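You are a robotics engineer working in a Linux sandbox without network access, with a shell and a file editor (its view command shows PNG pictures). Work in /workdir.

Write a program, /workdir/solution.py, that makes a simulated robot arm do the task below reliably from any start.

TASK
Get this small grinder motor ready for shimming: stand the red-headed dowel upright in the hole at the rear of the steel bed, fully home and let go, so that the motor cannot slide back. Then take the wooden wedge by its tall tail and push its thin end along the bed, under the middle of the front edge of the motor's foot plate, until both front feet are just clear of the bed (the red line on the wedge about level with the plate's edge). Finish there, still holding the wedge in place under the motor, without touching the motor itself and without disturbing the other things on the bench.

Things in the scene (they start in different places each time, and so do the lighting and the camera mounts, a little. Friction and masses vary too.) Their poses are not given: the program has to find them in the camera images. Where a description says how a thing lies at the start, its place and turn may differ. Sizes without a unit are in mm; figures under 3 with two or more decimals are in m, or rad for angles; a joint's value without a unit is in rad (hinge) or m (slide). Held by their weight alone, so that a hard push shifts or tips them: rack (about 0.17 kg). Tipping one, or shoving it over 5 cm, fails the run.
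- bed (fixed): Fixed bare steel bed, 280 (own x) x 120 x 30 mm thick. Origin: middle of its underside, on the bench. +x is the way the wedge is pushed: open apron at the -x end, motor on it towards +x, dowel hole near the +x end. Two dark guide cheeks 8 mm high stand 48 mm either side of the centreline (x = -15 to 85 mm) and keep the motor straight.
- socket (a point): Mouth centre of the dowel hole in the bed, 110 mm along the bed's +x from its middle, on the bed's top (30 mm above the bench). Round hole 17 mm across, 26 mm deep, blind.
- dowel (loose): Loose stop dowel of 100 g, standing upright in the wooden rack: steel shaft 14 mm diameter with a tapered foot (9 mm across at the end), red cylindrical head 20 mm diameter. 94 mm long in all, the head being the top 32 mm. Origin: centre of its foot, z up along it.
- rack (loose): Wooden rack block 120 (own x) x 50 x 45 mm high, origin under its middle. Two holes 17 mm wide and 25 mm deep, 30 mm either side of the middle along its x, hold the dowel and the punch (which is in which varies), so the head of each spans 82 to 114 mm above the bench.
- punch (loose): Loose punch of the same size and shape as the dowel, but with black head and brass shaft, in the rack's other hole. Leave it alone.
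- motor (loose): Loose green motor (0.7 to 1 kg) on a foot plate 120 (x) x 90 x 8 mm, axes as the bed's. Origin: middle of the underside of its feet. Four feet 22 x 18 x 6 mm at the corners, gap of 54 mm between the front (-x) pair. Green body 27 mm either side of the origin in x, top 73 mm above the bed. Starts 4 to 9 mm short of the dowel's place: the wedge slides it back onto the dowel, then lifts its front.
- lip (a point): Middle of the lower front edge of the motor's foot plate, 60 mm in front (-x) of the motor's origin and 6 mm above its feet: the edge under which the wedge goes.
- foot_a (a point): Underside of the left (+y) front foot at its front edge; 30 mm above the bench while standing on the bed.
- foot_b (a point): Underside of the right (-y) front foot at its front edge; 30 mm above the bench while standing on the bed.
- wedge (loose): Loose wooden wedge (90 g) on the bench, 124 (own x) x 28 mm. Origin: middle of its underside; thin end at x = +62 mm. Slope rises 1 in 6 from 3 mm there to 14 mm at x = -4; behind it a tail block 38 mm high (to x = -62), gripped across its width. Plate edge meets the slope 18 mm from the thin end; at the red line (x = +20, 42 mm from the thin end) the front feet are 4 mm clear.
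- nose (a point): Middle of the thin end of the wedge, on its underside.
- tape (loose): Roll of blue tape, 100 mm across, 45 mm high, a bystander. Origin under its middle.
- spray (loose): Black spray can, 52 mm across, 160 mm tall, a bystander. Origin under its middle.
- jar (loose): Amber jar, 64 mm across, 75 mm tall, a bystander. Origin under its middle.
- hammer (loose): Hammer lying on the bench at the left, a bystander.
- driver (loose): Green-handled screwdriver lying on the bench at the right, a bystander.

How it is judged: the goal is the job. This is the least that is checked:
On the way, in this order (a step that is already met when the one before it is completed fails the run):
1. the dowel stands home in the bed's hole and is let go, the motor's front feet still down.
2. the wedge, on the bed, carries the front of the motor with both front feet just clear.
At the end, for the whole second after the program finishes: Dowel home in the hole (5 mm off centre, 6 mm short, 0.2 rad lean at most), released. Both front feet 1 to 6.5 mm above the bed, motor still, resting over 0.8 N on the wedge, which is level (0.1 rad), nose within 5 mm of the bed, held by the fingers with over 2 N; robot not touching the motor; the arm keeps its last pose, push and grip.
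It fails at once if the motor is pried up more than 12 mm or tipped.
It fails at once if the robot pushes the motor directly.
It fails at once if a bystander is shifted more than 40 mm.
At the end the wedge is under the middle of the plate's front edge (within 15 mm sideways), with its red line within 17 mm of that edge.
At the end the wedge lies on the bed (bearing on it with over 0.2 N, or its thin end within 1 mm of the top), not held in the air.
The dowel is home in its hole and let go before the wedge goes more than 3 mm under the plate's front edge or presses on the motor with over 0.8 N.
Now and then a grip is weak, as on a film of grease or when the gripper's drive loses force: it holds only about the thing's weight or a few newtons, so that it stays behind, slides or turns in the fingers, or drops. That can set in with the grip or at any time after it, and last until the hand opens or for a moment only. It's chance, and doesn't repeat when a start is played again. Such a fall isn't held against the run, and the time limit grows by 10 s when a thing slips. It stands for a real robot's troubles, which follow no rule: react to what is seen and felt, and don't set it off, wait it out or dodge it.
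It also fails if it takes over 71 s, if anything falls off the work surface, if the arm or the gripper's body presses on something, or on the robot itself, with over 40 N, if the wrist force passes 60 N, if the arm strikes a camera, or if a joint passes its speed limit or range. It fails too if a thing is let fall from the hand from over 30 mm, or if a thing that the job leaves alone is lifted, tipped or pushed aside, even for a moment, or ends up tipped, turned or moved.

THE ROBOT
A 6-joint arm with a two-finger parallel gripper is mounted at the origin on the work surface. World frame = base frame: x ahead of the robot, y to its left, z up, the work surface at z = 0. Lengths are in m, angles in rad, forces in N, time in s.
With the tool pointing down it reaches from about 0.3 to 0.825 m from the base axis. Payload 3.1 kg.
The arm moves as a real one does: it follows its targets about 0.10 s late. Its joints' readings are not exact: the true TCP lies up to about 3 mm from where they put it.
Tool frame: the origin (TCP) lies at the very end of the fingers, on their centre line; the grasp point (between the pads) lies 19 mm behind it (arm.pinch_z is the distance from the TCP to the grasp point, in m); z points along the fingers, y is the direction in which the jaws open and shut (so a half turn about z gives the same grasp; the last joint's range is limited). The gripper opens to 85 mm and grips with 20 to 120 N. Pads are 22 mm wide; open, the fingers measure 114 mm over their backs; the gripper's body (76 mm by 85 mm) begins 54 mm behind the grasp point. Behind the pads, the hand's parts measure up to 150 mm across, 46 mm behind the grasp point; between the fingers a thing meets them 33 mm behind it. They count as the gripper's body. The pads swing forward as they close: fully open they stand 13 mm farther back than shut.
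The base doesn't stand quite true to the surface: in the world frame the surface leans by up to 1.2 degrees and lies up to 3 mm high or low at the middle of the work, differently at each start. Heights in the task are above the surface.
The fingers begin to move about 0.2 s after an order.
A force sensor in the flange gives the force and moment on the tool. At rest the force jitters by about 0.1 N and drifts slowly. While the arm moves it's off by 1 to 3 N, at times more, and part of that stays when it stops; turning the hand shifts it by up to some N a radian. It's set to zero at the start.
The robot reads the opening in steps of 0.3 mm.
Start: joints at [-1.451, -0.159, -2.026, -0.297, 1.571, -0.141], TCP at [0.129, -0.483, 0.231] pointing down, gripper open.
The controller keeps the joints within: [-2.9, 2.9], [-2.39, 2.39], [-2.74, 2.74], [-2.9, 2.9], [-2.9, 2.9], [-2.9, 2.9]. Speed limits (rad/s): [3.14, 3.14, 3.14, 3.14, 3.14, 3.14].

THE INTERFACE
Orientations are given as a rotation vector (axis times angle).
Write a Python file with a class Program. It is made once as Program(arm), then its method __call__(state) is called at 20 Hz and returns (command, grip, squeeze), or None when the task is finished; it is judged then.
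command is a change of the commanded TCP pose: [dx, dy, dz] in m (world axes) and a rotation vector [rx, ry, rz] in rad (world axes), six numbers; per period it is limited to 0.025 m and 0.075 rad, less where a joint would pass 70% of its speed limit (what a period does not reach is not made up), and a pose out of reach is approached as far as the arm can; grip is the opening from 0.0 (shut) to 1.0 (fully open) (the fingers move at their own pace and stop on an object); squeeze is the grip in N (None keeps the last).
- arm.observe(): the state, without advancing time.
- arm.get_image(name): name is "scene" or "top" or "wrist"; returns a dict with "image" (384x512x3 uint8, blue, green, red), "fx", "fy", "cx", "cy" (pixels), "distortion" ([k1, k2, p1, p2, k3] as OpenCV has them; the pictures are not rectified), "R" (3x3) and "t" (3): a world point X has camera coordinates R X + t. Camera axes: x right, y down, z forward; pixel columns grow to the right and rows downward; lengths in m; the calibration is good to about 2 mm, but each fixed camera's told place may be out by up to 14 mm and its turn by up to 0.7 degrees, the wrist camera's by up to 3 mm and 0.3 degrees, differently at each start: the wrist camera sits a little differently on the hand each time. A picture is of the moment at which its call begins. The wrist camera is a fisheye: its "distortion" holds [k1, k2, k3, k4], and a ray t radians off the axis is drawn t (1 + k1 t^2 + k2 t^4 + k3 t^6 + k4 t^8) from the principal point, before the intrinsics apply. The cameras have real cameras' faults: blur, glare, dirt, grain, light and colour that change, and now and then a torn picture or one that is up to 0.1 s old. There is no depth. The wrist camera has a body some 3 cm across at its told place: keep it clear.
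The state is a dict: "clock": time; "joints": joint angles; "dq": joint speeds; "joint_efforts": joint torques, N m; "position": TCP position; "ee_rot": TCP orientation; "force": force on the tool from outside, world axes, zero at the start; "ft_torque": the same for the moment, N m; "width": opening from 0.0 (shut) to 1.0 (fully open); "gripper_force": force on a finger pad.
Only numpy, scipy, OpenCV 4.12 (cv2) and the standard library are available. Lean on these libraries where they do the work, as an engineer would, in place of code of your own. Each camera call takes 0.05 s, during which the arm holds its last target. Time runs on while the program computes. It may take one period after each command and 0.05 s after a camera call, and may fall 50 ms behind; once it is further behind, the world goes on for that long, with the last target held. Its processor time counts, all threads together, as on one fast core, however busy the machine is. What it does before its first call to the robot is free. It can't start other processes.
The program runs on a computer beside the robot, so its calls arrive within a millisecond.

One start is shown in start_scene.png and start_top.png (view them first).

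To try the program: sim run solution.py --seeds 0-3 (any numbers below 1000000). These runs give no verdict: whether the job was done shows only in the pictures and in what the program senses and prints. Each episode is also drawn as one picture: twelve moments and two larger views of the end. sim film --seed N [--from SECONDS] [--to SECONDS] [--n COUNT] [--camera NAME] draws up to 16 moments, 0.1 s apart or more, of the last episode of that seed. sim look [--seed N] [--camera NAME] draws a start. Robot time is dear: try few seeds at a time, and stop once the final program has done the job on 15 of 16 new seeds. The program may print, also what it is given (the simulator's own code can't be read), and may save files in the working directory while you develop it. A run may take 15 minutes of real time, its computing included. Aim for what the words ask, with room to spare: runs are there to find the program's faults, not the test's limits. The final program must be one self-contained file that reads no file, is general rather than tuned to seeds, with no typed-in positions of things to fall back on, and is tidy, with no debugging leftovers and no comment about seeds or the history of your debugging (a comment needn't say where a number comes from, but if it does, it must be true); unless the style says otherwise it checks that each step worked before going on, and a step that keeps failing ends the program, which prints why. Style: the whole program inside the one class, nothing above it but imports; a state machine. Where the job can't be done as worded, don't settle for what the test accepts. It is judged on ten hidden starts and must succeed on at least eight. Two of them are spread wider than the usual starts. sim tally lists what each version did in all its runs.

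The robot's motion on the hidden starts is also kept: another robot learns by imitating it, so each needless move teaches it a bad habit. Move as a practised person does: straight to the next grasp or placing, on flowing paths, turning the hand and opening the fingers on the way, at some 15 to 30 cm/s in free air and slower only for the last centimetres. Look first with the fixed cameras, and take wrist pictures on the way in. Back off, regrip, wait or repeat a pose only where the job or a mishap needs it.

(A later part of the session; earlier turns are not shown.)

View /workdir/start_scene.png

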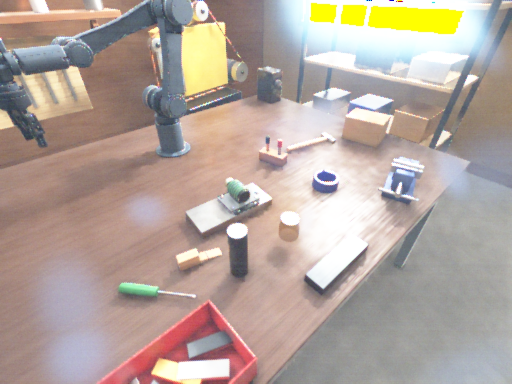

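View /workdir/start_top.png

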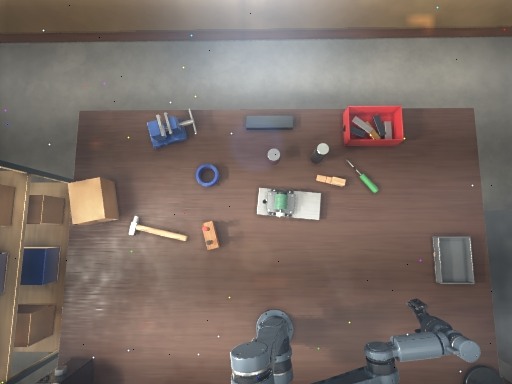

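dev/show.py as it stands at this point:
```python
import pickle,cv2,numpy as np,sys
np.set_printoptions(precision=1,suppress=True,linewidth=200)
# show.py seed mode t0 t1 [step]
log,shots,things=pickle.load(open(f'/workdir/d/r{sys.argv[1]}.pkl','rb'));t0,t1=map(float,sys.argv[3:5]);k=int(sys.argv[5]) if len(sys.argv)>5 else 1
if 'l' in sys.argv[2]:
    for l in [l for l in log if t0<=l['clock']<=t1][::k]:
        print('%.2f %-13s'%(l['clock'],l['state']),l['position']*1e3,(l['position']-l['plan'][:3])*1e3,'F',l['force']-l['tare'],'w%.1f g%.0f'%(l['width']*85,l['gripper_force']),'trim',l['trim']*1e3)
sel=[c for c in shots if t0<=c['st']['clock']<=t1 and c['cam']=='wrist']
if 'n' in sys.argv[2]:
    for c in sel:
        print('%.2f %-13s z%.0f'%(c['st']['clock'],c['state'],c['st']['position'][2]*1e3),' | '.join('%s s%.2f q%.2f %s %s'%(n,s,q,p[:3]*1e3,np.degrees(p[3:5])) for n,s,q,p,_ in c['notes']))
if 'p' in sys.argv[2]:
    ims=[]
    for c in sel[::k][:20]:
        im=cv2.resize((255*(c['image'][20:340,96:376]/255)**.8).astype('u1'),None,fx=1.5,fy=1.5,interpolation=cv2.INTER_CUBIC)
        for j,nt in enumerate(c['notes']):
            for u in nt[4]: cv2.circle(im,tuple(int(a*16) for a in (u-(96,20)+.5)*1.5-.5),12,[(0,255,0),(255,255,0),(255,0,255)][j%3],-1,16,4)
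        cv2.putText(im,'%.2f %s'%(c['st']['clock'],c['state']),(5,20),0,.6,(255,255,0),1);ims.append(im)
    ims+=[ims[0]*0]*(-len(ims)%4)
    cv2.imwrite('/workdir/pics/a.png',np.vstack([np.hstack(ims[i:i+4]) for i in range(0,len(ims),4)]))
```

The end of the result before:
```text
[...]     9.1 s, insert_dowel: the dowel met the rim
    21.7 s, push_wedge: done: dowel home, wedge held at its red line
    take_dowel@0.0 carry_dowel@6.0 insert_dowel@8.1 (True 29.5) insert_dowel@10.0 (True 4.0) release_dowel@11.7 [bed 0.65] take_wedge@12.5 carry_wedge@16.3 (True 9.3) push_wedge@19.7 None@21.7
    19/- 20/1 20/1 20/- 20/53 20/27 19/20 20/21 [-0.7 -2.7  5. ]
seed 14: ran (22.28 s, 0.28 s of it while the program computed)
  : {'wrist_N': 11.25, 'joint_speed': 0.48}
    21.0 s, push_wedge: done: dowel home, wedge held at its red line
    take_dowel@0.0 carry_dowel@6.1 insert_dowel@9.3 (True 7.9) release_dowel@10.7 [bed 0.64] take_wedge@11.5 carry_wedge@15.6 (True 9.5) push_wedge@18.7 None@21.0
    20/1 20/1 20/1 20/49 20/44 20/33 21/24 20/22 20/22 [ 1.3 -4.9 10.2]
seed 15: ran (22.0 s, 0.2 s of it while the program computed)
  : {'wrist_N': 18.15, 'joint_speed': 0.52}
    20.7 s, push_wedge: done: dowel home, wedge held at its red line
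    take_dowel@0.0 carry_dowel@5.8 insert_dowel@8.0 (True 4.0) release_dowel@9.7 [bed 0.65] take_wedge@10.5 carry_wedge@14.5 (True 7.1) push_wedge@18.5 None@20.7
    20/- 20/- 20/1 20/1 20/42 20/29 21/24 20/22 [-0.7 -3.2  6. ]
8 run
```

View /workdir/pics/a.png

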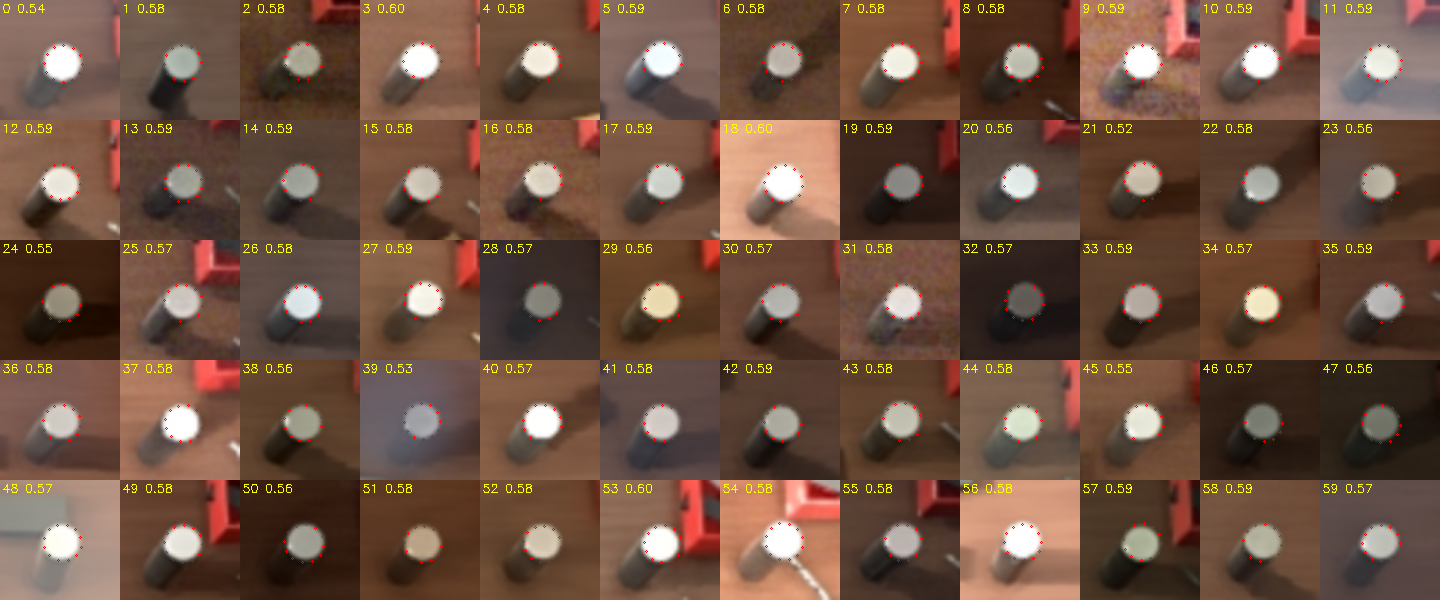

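```bash
cd /workdir; python3 dev/show.py 10 l 19 21 2; python3 dev/show.py 13 nl 7 10.4 2; python3 dev/show.py 15 l 12.5 17 3;python3 dev/show.py 12 n 7 10;python3 dev/show.py 11 n 6 10; python3 dev/show.py 10 p 19.5 21; cp pics/a.png pics/b.png;python3 dev/show.py 9 p 18.3 21; python3 -c "
import cv2,numpy as np
cv2.imwrite('pics/a.png',np.vstack([cv2.imread('pics/a.png'),cv2.imread('pics/b.png')]))"; sim film --seed 15 --from 13.4 --to 15.6 --n 6 --camera wrist;  sim film --seed 15 --from 13.4 --to 15.6 --n 6 --camera scene
```

View /workdir/pics/a.png

```text
19.02 push_wedge    [ 592.6 -109.7   41.8] [ -2.8 -17.6  -0.5] F [-0.1 -4.7 13.4] w26.8 g72 trim [-0.1 -0.  -0. ]
19.12 push_wedge    [ 593.4 -105.7   41.9] [ -3.2 -19.   -0.5] F [-0.3 -5.9 12.5] w26.8 g72 trim [-0. -0. -0.]
19.27 push_wedge    [594.7 -98.4  42. ] [ -3.  -17.1  -0.5] F [-0.1 -3.7 12. ] w26.8 g72 trim [-0. -0. -0.]
19.37 push_wedge    [595.4 -95.1  42.1] [ -3.4 -19.2  -0.5] F [-0.2 -5.3  9.8] w26.8 g72 trim [-0. -0. -0.]
19.47 push_wedge    [596.4 -89.8  42.2] [ -3.5 -18.8  -0.5] F [-0.4 -5.5  9.6] w26.8 g72 trim [-0. -0. -0.]
19.62 push_wedge    [597.5 -84.   42.3] [ -3.1 -16.1  -0.5] F [-0.4 -5.2  7.6] w26.8 g71 trim [-0. -0. -0.]
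19.72 push_wedge    [598.1 -80.4  42.4] [ -3.  -14.7  -0.5] F [-0.  -4.4  6.6] w26.8 g71 trim [-0. -0. -0.]
19.87 push_wedge    [598.6 -77.1  42.4] [ -2.7 -12.6  -0.5] F [-0.6 -4.4  6. ] w26.8 g71 trim [-0. -0. -0.]
19.97 push_wedge    [598.8 -76.2  42.5] [ -2.7 -12.3  -0.5] F [-0.8 -4.3  5.3] w26.8 g71 trim [-0. -0. -0.]
20.07 push_wedge    [598.9 -75.2  42.5] [ -2.5 -11.4  -0.5] F [-0.9 -4.3  5.3] w26.8 g71 trim [-0. -0. -0.]
20.22 push_wedge    [599.6 -71.2  42.5] [-1.9 -7.3 -0.4] F [-0.4 -4.1  3.9] w26.8 g71 trim [-0. -0. -0.]
20.32 push_wedge    [600.  -68.1  42.4] [-1.5 -4.2 -0.2] F [-0.1 -3.4  2.2] w26.8 g70 trim [-0. -0. -0.]
20.47 push_wedge    [600.5 -65.3  42.5] [-1.  -1.4  0.1] F [-0.6 -3.6  0.5] w26.8 g70 trim [-0. -0. -0.]
20.57 push_wedge    [600.7 -64.4  42.3] [-0.7 -0.5  0.2] F [-0.7 -3.6  1.8] w26.8 g70 trim [-0. -0. -0.]
20.72 push_wedge    [601.  -64.   42.2] [-0.4 -0.1  0.3] F [-0.8 -3.5  2.6] w26.8 g70 trim [-0. -0. -0.]
20.82 push_wedge    [601.1 -63.9  42.1] [-0.3 -0.   0.4] F [-1.2 -3.5  3.4] w26.8 g70 trim [-0. -0. -0.]
20.92 push_wedge    [601.2 -63.8  42.1] [-0.2  0.   0.5] F [-1.5 -3.6  3.9] w26.8 g71 trim [-0. -0. -0.]
7.03 carry_dowel   [491.4 365.7 161. ] [-5.3 28.7 -1.5] F [ 3.9 -3.7 -1.2] w18.7 g33 trim [0.1 0.4 0.5]
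7.13 carry_dowel   [495.3 344.2 160.4] [-8.8 34.1 -2.1] F [ 3.  -2.  -1.3] w18.7 g33 trim [0.1 0.3 0.8]
7.23 carry_dowel   [501.2 320.2 161. ] [-10.5  37.1  -1.5] F [ 3.7 -1.2 -0.6] w18.7 g33 trim [0.  0.2 0.9]
7.33 carry_dowel   [508.3 293.8 161.4] [-10.8  37.7  -1.1] F [ 4.2 -3.1 -0.8] w18.7 g33 trim [0.  0.2 0.9]
7.43 carry_dowel   [515.5 267.3 161.5] [-10.8  37.2  -0.8] F [ 3.7 -2.8 -0.4] w18.7 g33 trim [0.  0.1 0.9]
7.58 carry_dowel   [525.2 234.2 161.5] [-7.3 26.4  0.1] F [ 4.4 -2.6 -0.8] w18.7 g32 trim [0.  0.1 0.9]
7.68 carry_dowel   [527.4 222.  160.9] [-9.6 30.2  1.9] F [ 4.6 -1.1 -0.9] w18.7 g32 trim [0.  0.1 0.9]
7.83 carry_dowel   [535.  196.9 159.2] [-6.1 12.3  4.8] F [  8.2 -10.5  -0.7] w18.7 g32 trim [0.  0.1 0.8]
7.93 carry_dowel   [537.7 193.  158.8] [-7.3  8.2 10.8] F [ 5.1 -1.6  0.2] w18.7 g33 trim [0.  0.  0.6]
8.08 insert_dowel  [543.2 187.1 153.1] [-3.5  0.8 12.7] F [ 4.8 -1.8  0.8] w18.7 g33 trim [ 0.  -0.6  0.5]
8.18 insert_dowel  [546.5 184.4 145.4] [-0.5 -2.  13.9] F [ 5.4 -1.4 -1. ] w18.7 g33 trim [-0.  -0.4  0.4]
8.28 insert_dowel  [548.1 183.1 136.8] [ 1.  -3.2 15.1] F [ 5.1 -1.6 -0.6] w18.7 g33 trim [-0.2  0.3  0.3]
8.38 insert_dowel  [547.9 183.6 126.3] [ 0.8 -2.7 13. ] F [ 0.1  0.2 -0.3] w18.7 g33 trim [-0.3  0.7  0.2]
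8.48 insert_dowel  [547.4 184.3 116.7] [ 0.2 -2.   7.1] F [-0.1 -0.2 -0.7] w18.7 g33 trim [-0.3  1.   0.2]
8.58 insert_dowel  [547.  185.4 111. ] [-0.1 -1.   4.2] F [ 0.2  0.  -0.5] w18.7 g33 trim [-0.2  1.   0.1]
8.68 insert_dowel  [547.2 186.4 108.4] [0.1 0.1 4.1] F [ 0.5 -0.1  0.2] w18.7 g33 trim [-0.2  0.8  0.1]
8.78 insert_dowel  [547.  187.2 105.8] [-0.2  0.8  4. ] F [ 0.1 -0.   0.3] w18.7 g33 trim [-0.1  0.5  0. ]
8.88 insert_dowel  [546.7 187.8 103.2] [-0.4  1.5  3.9] F [-0.4 -0.   0. ] w18.7 g33 trim [-0.   0.1 -0. ]
8.98 insert_dowel  [546.4 188.4 100.6] [-0.7  2.1  3.8] F [-0.   0.  -0.1] w18.7 g33 trim [ 0.1 -0.3 -0. ]
9.08 insert_dowel  [546.3 188.9  98.2] [-0.8  2.6  4. ] F [-1.  -0.2  3.3] w18.7 g33 trim [ 0.1 -0.4 -0. ]
9.23 insert_dowel  [546.4 186.4  94.4] [-0.7  0.  -4. ] F [ 1.  -0.8 -2.1] w18.7 g32 trim [ 0.2 -0.6 -0. ]
9.33 insert_dowel  [546.5 185.8  94.7] [-0.6 -0.5 -8.8] F [ 0.5  0.1 -0.6] w18.7 g33 trim [ 0.2 -0.4 -0. ]
9.48 insert_dowel  [544.7 184.6  98. ] [ -2.4  -1.8 -13.5] F [ 0.1 -0.1 -0.5] w18.7 g32 trim [ 0.5 -0.  -0. ]
9.58 insert_dowel  [545.  185.  104.3] [ -2.2  -1.4 -13.8] F [-0.5 -0.  -0.9] w18.7 g32 trim [ 0.9  0.3 -0. ]
9.73 insert_dowel  [548.  185.9 117.3] [ 0.9 -0.4 -3.1] F [0.5 0.1 0.8] w18.7 g32 trim [ 0.7  0.3 -0. ]
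9.83 insert_dowel  [547.5 186.1 119.3] [ 0.3 -0.3 -1.2] F [ 0.4 -0.2 -0.5] w18.7 g32 trim [0.4 0.3 0.1]
9.98 insert_dowel  [547.2 186.5 120.3] [ 0.1  0.1 -0.1] F [ 0.3 -0.2 -0.5] w18.7 g32 trim [0.3 0.2 0.1]
10.08 insert_dowel  [547.2 186.7 120.5] [0.  0.4 1.5] F [ 0.2 -0.4 -0.6] w18.7 g32 trim [0.2 0.1 0.1]
10.18 insert_dowel  [547.1 186.8 120.5] [-0.2  0.7  5. ] F [ 0.1 -0.1 -1. ] w18.7 g32 trim [0.2 0.  0. ]
10.28 insert_dowel  [548.6 187.1 121.4] [ 1.2  1.3 12. ] F [-0.6  0.1  1.1] w18.7 g32 trim [-0.  -0.1  0. ]
10.38 insert_dowel  [550.1 187.4 118. ] [ 2.6  1.6 10.6] F [ 0.1 -0.4  1.1] w18.7 g32 trim [-0.5 -0.4  0. ]
7.43 carry_dowel   z162 held dowel s0.63 q0.81 [ -0.4  -1.3 -69.8] [0. 0.] | bed top s0.33 q0.41 [530.3  77.3   1.4] [80.7  0. ]
7.68 carry_dowel   z161 held dowel s0.64 q0.81 [ -0.4  -1.3 -69.9] [0. 0.] | bed top s0.38 q0.43 [529.4  77.5   2.4] [80.3  0. ]
7.93 carry_dowel   z159 held dowel s0.65 q0.69 [ -0.4  -1.3 -70. ] [0. 0.] | bed top s0.43 q0.50 [532.9  76.8   2.9] [81.7  0. ]
9.13 insert_dowel  z98 held dowel s0.65 q0.69 [ -0.4  -1.3 -70. ] [0. 0.]
9.38 insert_dowel  z95 held dowel s0.64 q0.69 [ -0.4  -1.3 -70. ] [0. 0.] | bed top s0.35 q0.37 [533.7  75.9   2.4] [82.1  0. ]
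9.63 insert_dowel  z110 held dowel s0.64 q0.73 [ -0.4  -1.3 -70. ] [0. 0.] | bed top s0.39 q0.38 [533.8  76.1   2.6] [82.1  0. ]
9.88 insert_dowel  z120 held dowel s0.65 q0.73 [ -0.4  -1.3 -70. ] [0. 0.] | bed top s0.39 q0.40 [533.   76.3   2.4] [81.8  0. ]
12.50 take_wedge    [ 636.1 -172.8  141.9] [-14.3  36.3   2.3] F [ 1.  -0.8 -0.3] w46.9 g0 trim [ 0.   0.  -0.8]
12.70 take_wedge    [ 649.4 -219.4  140.5] [-13.5  24.3   4.2] F [ 0.5 -1.7 -0.4] w46.9 g0 trim [ 0.   0.  -0.8]
12.90 take_wedge    [ 665.3 -246.2  135.1] [-6.  19.3  8.7] F [ 0.8 -0.8 -0.9] w46.9 g0 trim [ 0.   0.  -0.6]
13.05 take_wedge    [ 672.9 -261.   126.8] [-4.8 12.6 18.2] F [ 1.9 -1.   1.1] w46.9 g0 trim [ 0.   0.  -0.4]
13.25 take_wedge    [ 677.6 -273.1  108.3] [-2.   1.4 19.4] F [ 2.2 -1.9  1.6] w46.9 g0 trim [ 0.  -0.  -0.3]
13.40 take_wedge    [ 679.8 -275.7   88.7] [ 0.  -0.9 18.9] F [ 1.2 -0.9 -0. ] w46.9 g0 trim [ 0.1  0.2 -0.2]
13.55 take_wedge    [ 682.2 -274.9   71.3] [ 2.4  0.  20.7] F [ 1.4 -1.6 -0.3] w46.9 g0 trim [-0.5  0.3 -0.1]
13.70 take_wedge    [ 680.5 -274.5   50.2] [ 0.7  0.4 17.5] F [ 1.7 -2.3 -0.9] w46.9 g0 trim [-0.6  0.1 -0.1]
13.85 take_wedge    [ 679.8 -274.4   31.8] [ 0.   0.5 14.2] F [ 1.8 -1.  -0.2] w46.9 g0 trim [-0.5 -0.1 -0.1]
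14.00 take_wedge    [ 679.2 -274.7   16.6] [-0.6  0.2  7.3] F [ 1.5 -1.   0.3] w46.9 g0 trim [-0.2 -0.1 -0. ]
14.15 take_wedge    [ 678.7 -274.5    8.3] [-1.2  0.4  0.5] F [ 1.7 -0.7 -0.4] w46.9 g0 trim [ 0.1 -0.2  0.1]
14.30 take_wedge    [ 678.8 -274.3    7.1] [-1.   0.6 -0.8] F [ 1.9 -1.2  0.4] w40.8 g0 trim [ 0.4 -0.2  0.3]
14.45 take_wedge    [ 679.4 -274.9    8. ] [-0.4 -0.   0.2] F [ 2.2 -0.9 -0.8] w29.6 g65 trim [ 0.4 -0.2  0.2]
14.65 carry_wedge   [ 679.7 -274.9    8. ] [-0.1 -0.1 -3.4] F [ 1.9 -0.5  0.2] w29.6 g65 trim [ 0.3 -0.1  0.1]
14.80 carry_wedge   [ 678.6 -274.4    8.2] [ -1.2   0.5 -21. ] F [ 2.1 -1.  -1.6] w29.6 g65 trim [ 0.4 -0.1  0.1]
14.95 carry_wedge   [ 679.1 -274.6   27.5] [ -0.8   0.3 -27.2] F [ 2.6 -1.4 -1.6] w29.6 g65 trim [ 0.6 -0.3  0. ]
15.10 carry_wedge   [ 679.6 -274.9   53.9] [ -0.2  -0.1 -26.2] F [ 2.5 -1.3 -0.8] w29.6 g65 trim [ 0.5 -0.2  0. ]
15.25 carry_wedge   [ 679.6 -274.9   79.5] [ -0.2  -0.  -26.1] F [ 1.7 -1.1 -1.2] w29.6 g65 trim [ 0.4 -0.1  0. ]
15.40 carry_wedge   [ 679.6 -274.9  105. ] [  0.2  -0.5 -22.7] F [ 2.1 -0.9 -0.2] w29.6 g65 trim [ 0.3 -0.1  0. ]
15.55 carry_wedge   [ 679.1 -274.4  126.9] [ 5.4 -6.4 -8.5] F [ 1.4 -1.4 -0.8] w29.6 g65 trim [ 0.3 -0.   0. ]
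15.70 carry_wedge   [ 673.9 -268.   138.1] [ 15.8 -17.7   2.6] F [ 2.8 -2.1 -0.8] w29.6 g65 trim [ 0.2 -0.  -0.5]
15.85 carry_wedge   [ 655.9 -251.   136.3] [ 22.5 -28.6   0.8] F [ 2.8 -0.7 -0.4] w29.6 g65 trim [ 0.1 -0.  -0.6]
16.00 carry_wedge   [ 630.4 -225.9  136.7] [ 24.7 -34.9   1.2] F [ 0.6 -3.4 -0. ] w29.6 g65 trim [ 0.1 -0.  -0.7]
16.15 carry_wedge   [ 603.2 -194.5  137.2] [ 25.3 -35.1   1.7] F [ 1.3 -0.7 -1.4] w29.6 g65 trim [ 0.1 -0.  -0.9]
16.30 carry_wedge   [ 576.5 -160.3  137.3] [ 26.4 -32.3   1.8] F [ 1.1 -0.1 -2. ] w29.6 g65 trim [ 0.  -0.  -1.1]
16.45 carry_wedge   [ 550.4 -126.   138.3] [ 28.1 -29.6   2.8] F [ 1.5 -0.5 -2.1] w29.6 g65 trim [ 0.  -0.  -1.4]
16.60 carry_wedge   [523.1 -95.3 139. ] [ 28.6 -30.3   3.5] F [ 0.4 -1.6 -1.3] w29.6 g65 trim [ 0.  -0.  -1.9]
16.80 carry_wedge   [491.2 -56.9 139.1] [ 24.  -22.8   3.7] F [ 2.1 -1.3 -0.4] w29.6 g65 trim [ 0.  -0.  -2.2]
16.95 carry_wedge   [468.1 -40.2 138.2] [ 22.7 -30.8   5.3] F [-0.2 -0.8 -0.5] w29.6 g65 trim [ 0.  -0.  -2.3]
7.72 carry_dowel   z162 held dowel s0.61 q0.62 [  1.1  -1.5 -67.6] [0. 0.] | bed top s0.29 q0.34 [530.2 151.4   0.3] [78.5  0. ]
7.97 carry_dowel   z161 held dowel s0.60 q0.42 [  1.1  -1.5 -67.9] [0. 0.] | bed top s0.33 q0.42 [531.2 150.1   0.6] [79.2  0. ]
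8.22 carry_dowel   z154 held dowel s0.60 q0.31 [  1.1  -1.5 -67.7] [0. 0.] | bed top s0.42 q0.43 [531.4 149.7   0.8] [79.2  0. ]
6.94 carry_dowel   z160 held dowel s0.63 q0.50 [ -1.   -1.3 -71. ] [0. 0.] | bed top s0.45 q0.45 [488.1  -4.3  -0.6] [77.6  0. ]
7.19 carry_dowel   z160 held dowel s0.64 q0.58 [ -1.   -1.3 -70.7] [0. 0.] | bed top s0.35 q0.44 [481.4  -2.8   0.3] [73.8  0. ]
7.44 carry_dowel   z157 held dowel s0.64 q0.58 [ -1.   -1.3 -70.6] [0. 0.] | bed top s0.44 q0.53 [481.   -3.2  -1.7] [72.9  0. ]
picture: /workdir/pics/part_0_15.png
picture: /workdir/pics/part_1_15.png
```

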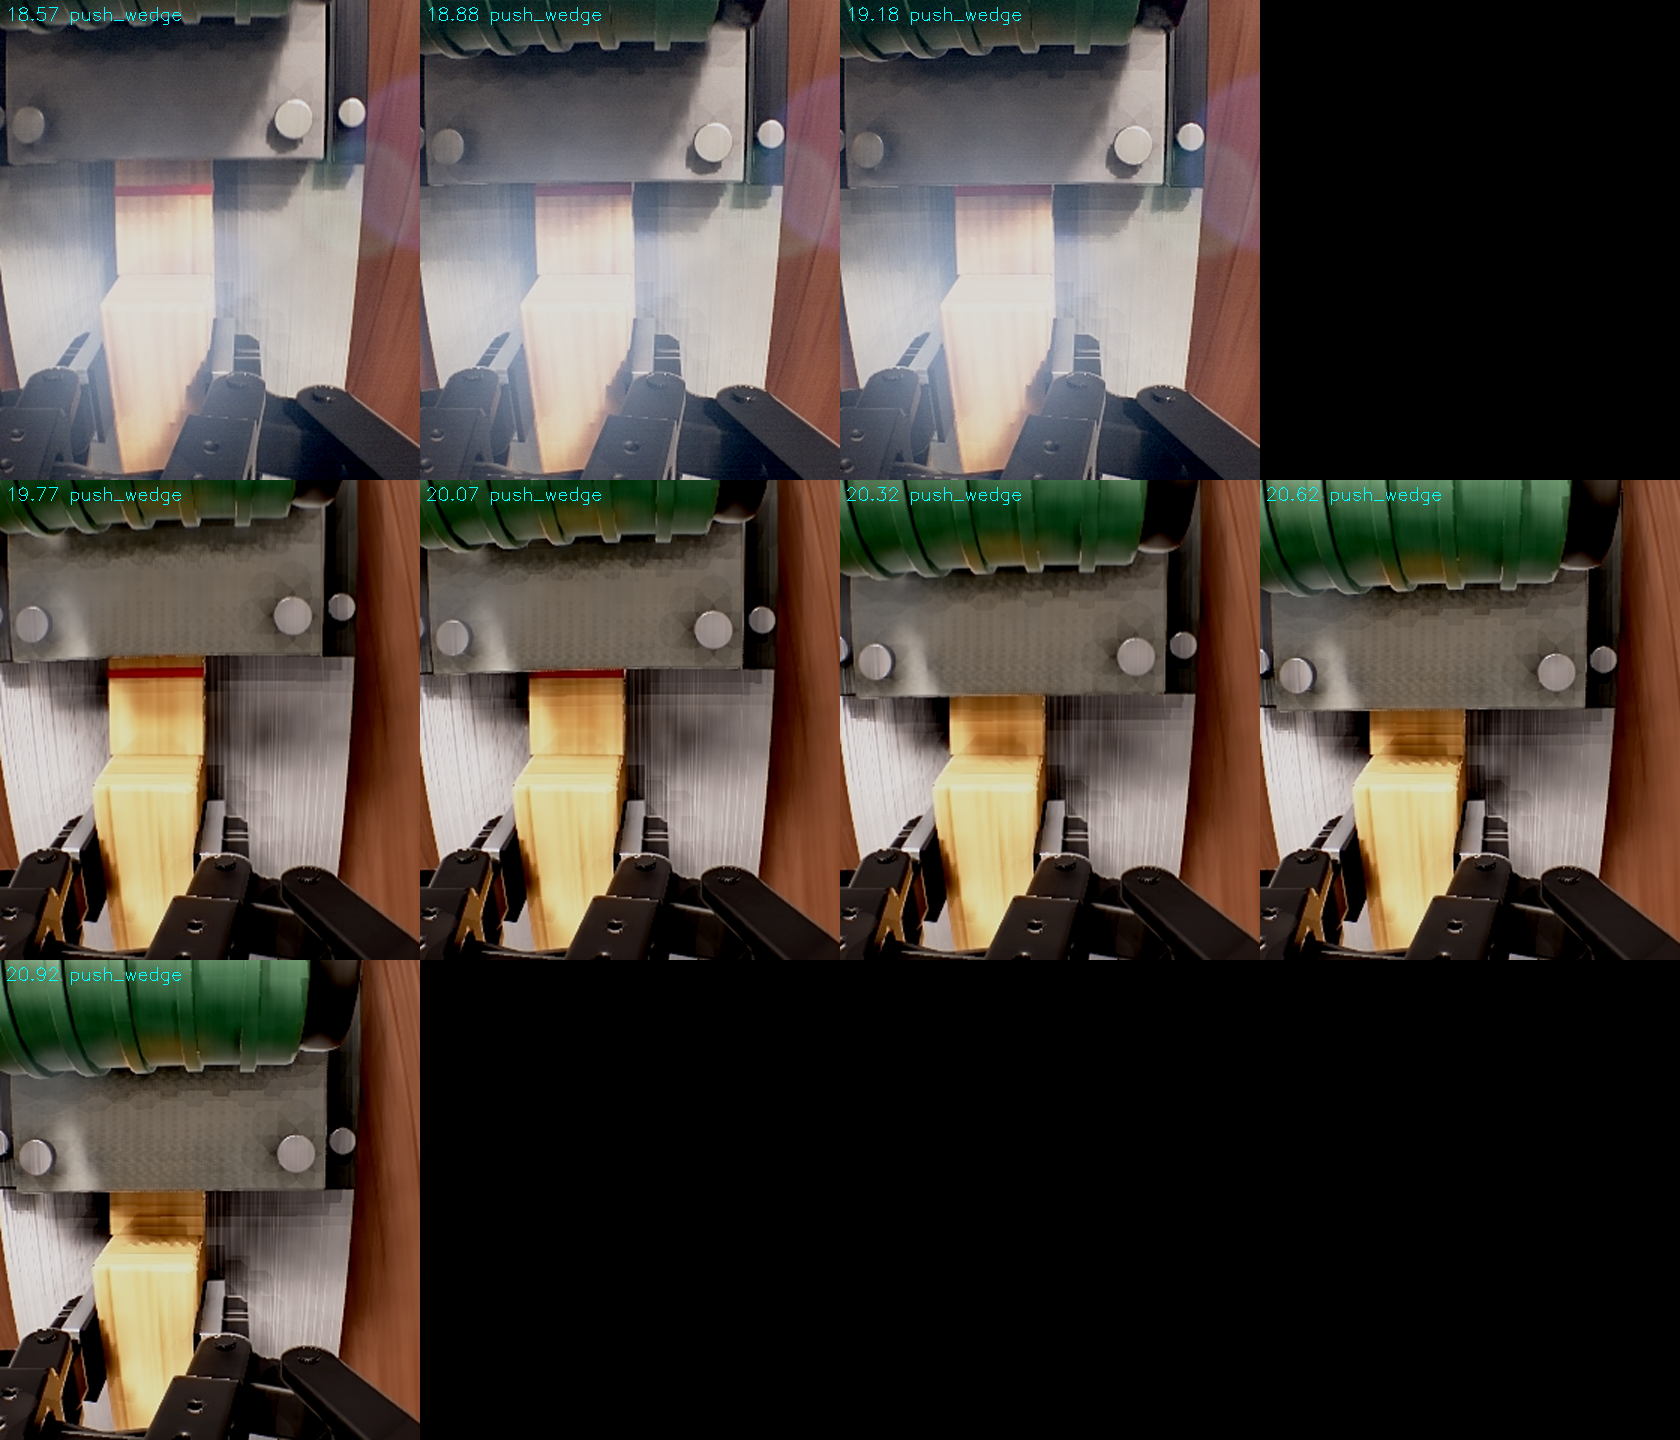

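View /workdir/pics/part_0_15.png

View /workdir/pics/part_1_15.png

```bash
cd /workdir; python3 dev/show.py 15 l 17.5 21 3; python3 dev/show.py 15 n 12 21; python3 dev/show.py 15 p 14.4 21 2; cat > dev/stat.py <<'E'
import pickle,numpy as np,sys
from scipy.spatial.transform import Rotation as Ro
np.set_printoptions(precision=1,suppress=True)
for s in sys.argv[1:]:
    log,shots,T=pickle.load(open(f'/workdir/d/r{s}.pkl','rb'))
    I=[l for l in log if l['state']=='insert_dowel'];zb=I[-1]['position'][2]
    e=[1e3*np.linalg.norm((l['position']-l['plan'][:3])[:2]) for l in I if .022<l['position'][2]-zb<.032]
    f=np.array([l['force']-l['tare'] for l in I if l['position'][2]-zb<.03 and l['position'][2]-zb>.003])
    P=[l for l in log if l['state']=='push_wedge'] or log;l=P[-1]
    G=[l for l in log if l['gripper_force']>0 and l['cmd'] is not None and l['cmd'][1]==0]
    C=[l for l in log if l['state']=='carry_wedge']or log
    print(s,'mouth err %.1f'%max(e),'Fxy %.1f'%np.abs(f[:,:2]).max(),'ins %.1fs'%(I[-1]['clock']-I[0]['clock']),'| lead',1e3*(l['plan'][:3]-l['position']),'F',l['force']-l['tare'],'Fzmax %.0f'%max((p['force']-p['tare'])[2] for p in P),'w %.1f'%(l['width']*85),'gmin %.0f'%min(l['gripper_force'] for l in G),'roll %.2f'%(Ro.from_rotvec(C[0]['ee_rot'])*Ro.from_euler('x',np.pi)).as_euler('ZYX')[2],'q6 %.2f'%max(abs(l['joints'][5]) for l in log))
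E
python3 dev/stat.py $(seq 8 15)
```

View /workdir/pics/a.png

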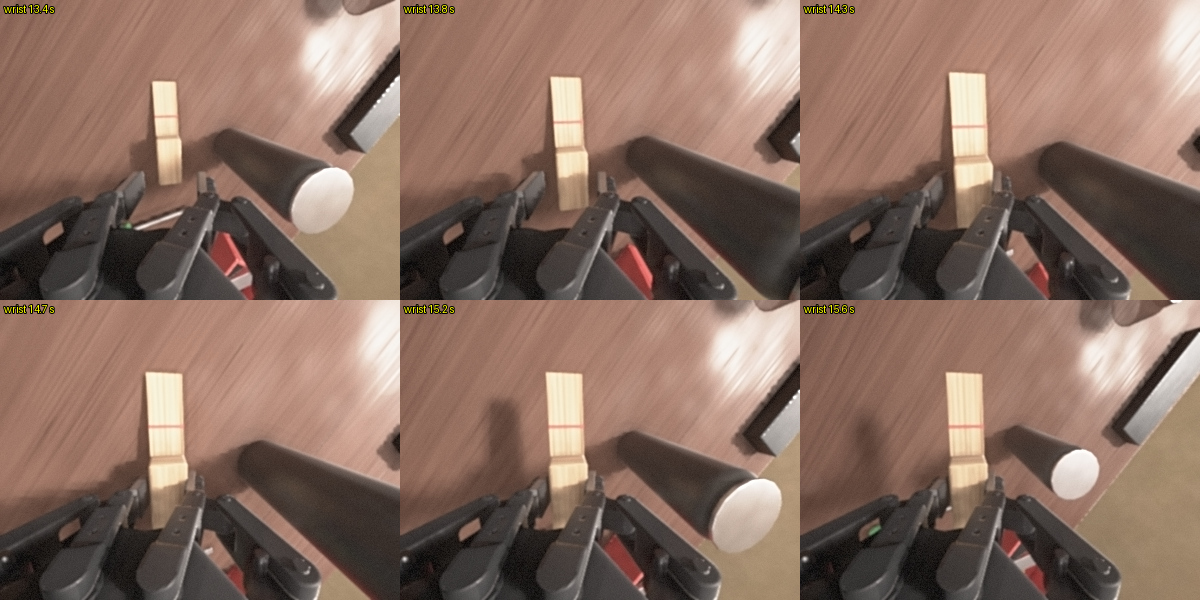

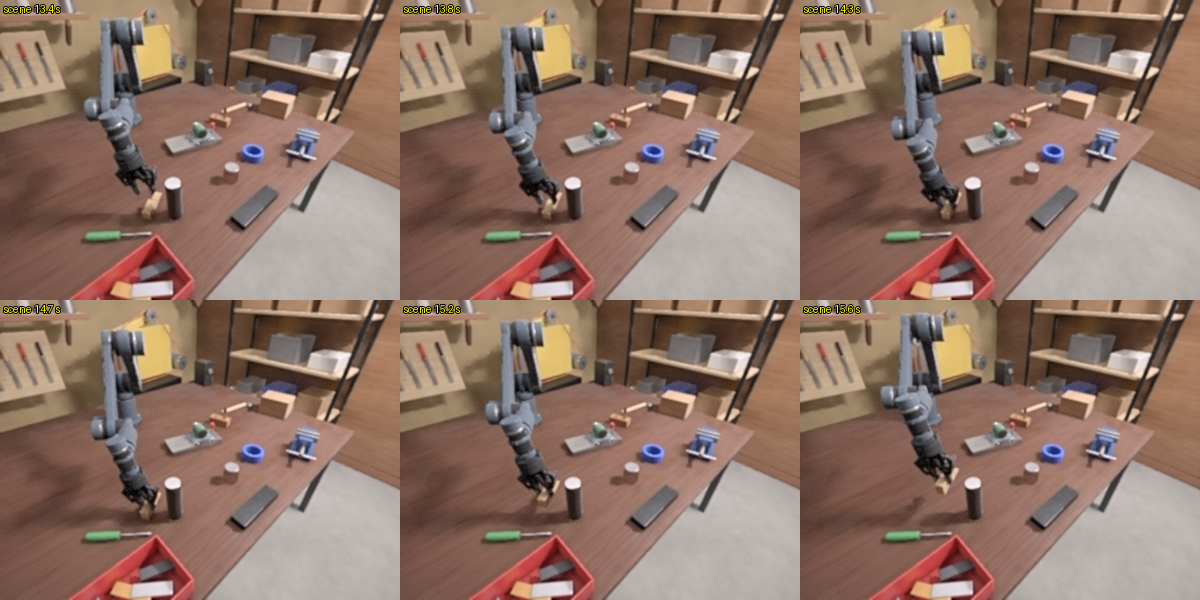

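```text
17.50 carry_wedge   [431.8   7.9 108.9] [ 0.8  0.6 13.4] F [ 0.1 -0.7 -1.1] w29.6 g65 trim [-0.7  0.4 -0.7]
17.65 carry_wedge   [431.7   8.1  97. ] [ 0.7  0.8 13.5] F [-0.   0.1 -0.3] w29.6 g65 trim [-0.7  0.1 -0.5]
17.80 carry_wedge   [431.9   8.   85.2] [ 0.8  0.8 14.6] F [-0.2  0.2 -0.2] w29.6 g65 trim [-0.7 -0.2 -0.3]
17.95 carry_wedge   [432.1   8.   72.2] [ 1.   0.8 15.1] F [0.2 0.2 0.1] w29.6 g65 trim [-0.8 -0.3 -0.2]
18.10 carry_wedge   [432.    8.   59.2] [ 0.8  0.8 11.4] F [-0.2  0.   0.1] w29.6 g65 trim [-0.8 -0.4 -0.2]
18.25 carry_wedge   [431.8   7.7  49.8] [0.6 0.5 7.1] F [ 0.1 -0.5 -0.4] w29.6 g65 trim [-0.7 -0.5 -0.1]
18.40 carry_wedge   [431.1   7.5  43.7] [-0.   0.3  4.2] F [-0.2 -0.2 -0.5] w29.6 g65 trim [-0.5 -0.4 -0.2]
18.60 push_wedge    [432.8   7.1  41.4] [ 1.1 -2.2  0. ] F [-0.8  0.2 10.4] w29.6 g65 trim [-0.4 -0.3 -0.2]
18.75 push_wedge    [432.4   7.3  41.4] [-1.3 -9.5 -0.4] F [ 0.5 -1.1 11.3] w29.6 g64 trim [-0.2 -0.2 -0.1]
18.95 push_wedge    [432.8  10.8  41.6] [ -3.  -14.1  -0.4] F [-0.9 -1.4  5. ] w29.6 g64 trim [-0.2 -0.1 -0.1]
19.10 push_wedge    [434.8  19.6  41.8] [ -3.1 -13.2  -0.1] F [-0.5 -1.1  3.7] w29.6 g64 trim [-0.1 -0.1 -0.1]
19.30 push_wedge    [437.6  30.4  42. ] [ -2.4 -10.4   0.2] F [-2.1 -5.2  4.8] w29.6 g65 trim [-0.1 -0.1 -0. ]
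19.50 push_wedge    [440.2  47.   42.5] [-1.9 -1.8  0.5] F [-1.3  1.2  4.7] w26.8 g68 trim [-0.1 -0.  -0. ]
19.65 push_wedge    [442.4  47.5  42.5] [-1.8 -9.2  0.4] F [-1.2 -6.   6. ] w26.8 g68 trim [-0. -0. -0.]
19.85 push_wedge    [444.7  56.6  42.6] [-1.3 -7.1  0.4] F [-1.1 -3.3  5.5] w26.8 g68 trim [-0. -0. -0.]
20.00 push_wedge    [446.3  62.8  42.7] [-0.8 -5.   0.4] F [-0.8 -2.9  5.9] w26.8 g68 trim [-0. -0. -0.]
20.20 push_wedge    [447.4  66.9  42.8] [-0.3 -2.9  0.4] F [-1.3 -3.1  5.4] w26.8 g68 trim [-0. -0. -0.]
20.40 push_wedge    [447.9  69.2  42.9] [ 0.1 -1.1  0.4] F [-0.4 -2.9  5.4] w26.8 g68 trim [-0. -0. -0.]
20.55 push_wedge    [447.9  69.5  42.9] [ 0.1 -0.8  0.4] F [-0.4 -3.1  5.5] w26.8 g68 trim [-0. -0. -0.]
12.55 take_wedge    z141 wedge s0.49 q0.89 [ 661.4 -250.    -2. ] [127.5   0. ]
12.80 take_wedge    z139 wedge s0.39 q0.86 [ 662.2 -251.8   -4. ] [127.   0.]
13.05 take_wedge    z127 wedge s0.37 q1.00 [ 662.7 -252.2   -6.5] [126.9   0. ]
14.50 take_wedge    z8 held wedge s0.63 q0.92 [ 27.    5.8 -12.8] [0.8 0. ]
16.70 carry_wedge   z139 held wedge s0.61 q0.85 [ 26.    6.  -12.8] [0.3 0. ]
18.50 push_wedge    z42 
18.80 push_wedge    z41 
19.10 push_wedge    z42 
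19.40 push_wedge    z42 
19.70 push_wedge    z43 
20.00 push_wedge    z43 
20.30 push_wedge    z43 
20.60 push_wedge    z43 
8 mouth err 0.4 Fxy 0.9 ins 1.7s | lead [-0.5 10.1  0.5] F [ 0.2 -6.1  7.7] Fzmax 10 w 26.8 gmin 32 roll -0.00 q6 2.06
9 mouth err 0.8 Fxy 3.2 ins 1.6s | lead [-1.   4.5  0.5] F [ 1.1 -4.8 10.5] Fzmax 11 w 26.8 gmin 32 roll -0.00 q6 2.45
10 mouth err 0.9 Fxy 1.0 ins 1.8s | lead [ 0.2 -0.  -0.5] F [-1.3 -3.1  5. ] Fzmax 14 w 26.8 gmin 32 roll -0.00 q6 2.44
11 mouth err 0.7 Fxy 4.2 ins 1.7s | lead [ 0.2  0.  -0.2] F [-1.5 -3.9  5.2] Fzmax 11 w 26.8 gmin 1 roll -0.00 q6 1.87
12 mouth err 2.7 Fxy 3.3 ins 1.4s | lead [-0.1  0.3 -0.5] F [-1.5 -3.6  5.3] Fzmax 13 w 26.8 gmin 32 roll -0.00 q6 1.80
13 mouth err 3.3 Fxy 2.4 ins 3.6s | lead [-0.   0.3 -0.5] F [-0.7 -2.7  5. ] Fzmax 13 w 29.1 gmin 0 roll -0.21 q6 2.72
14 mouth err 0.5 Fxy 3.0 ins 1.4s | lead [-2.4  7.2  0.5] F [ 1.3 -4.9 10.2] Fzmax 11 w 26.8 gmin 32 roll -0.00 q6 2.52
15 mouth err 0.3 Fxy 0.6 ins 1.7s | lead [-0.1  0.6 -0.3] F [-0.7 -3.2  6. ] Fzmax 11 w 26.8 gmin 0 roll -0.25 q6 2.76
```

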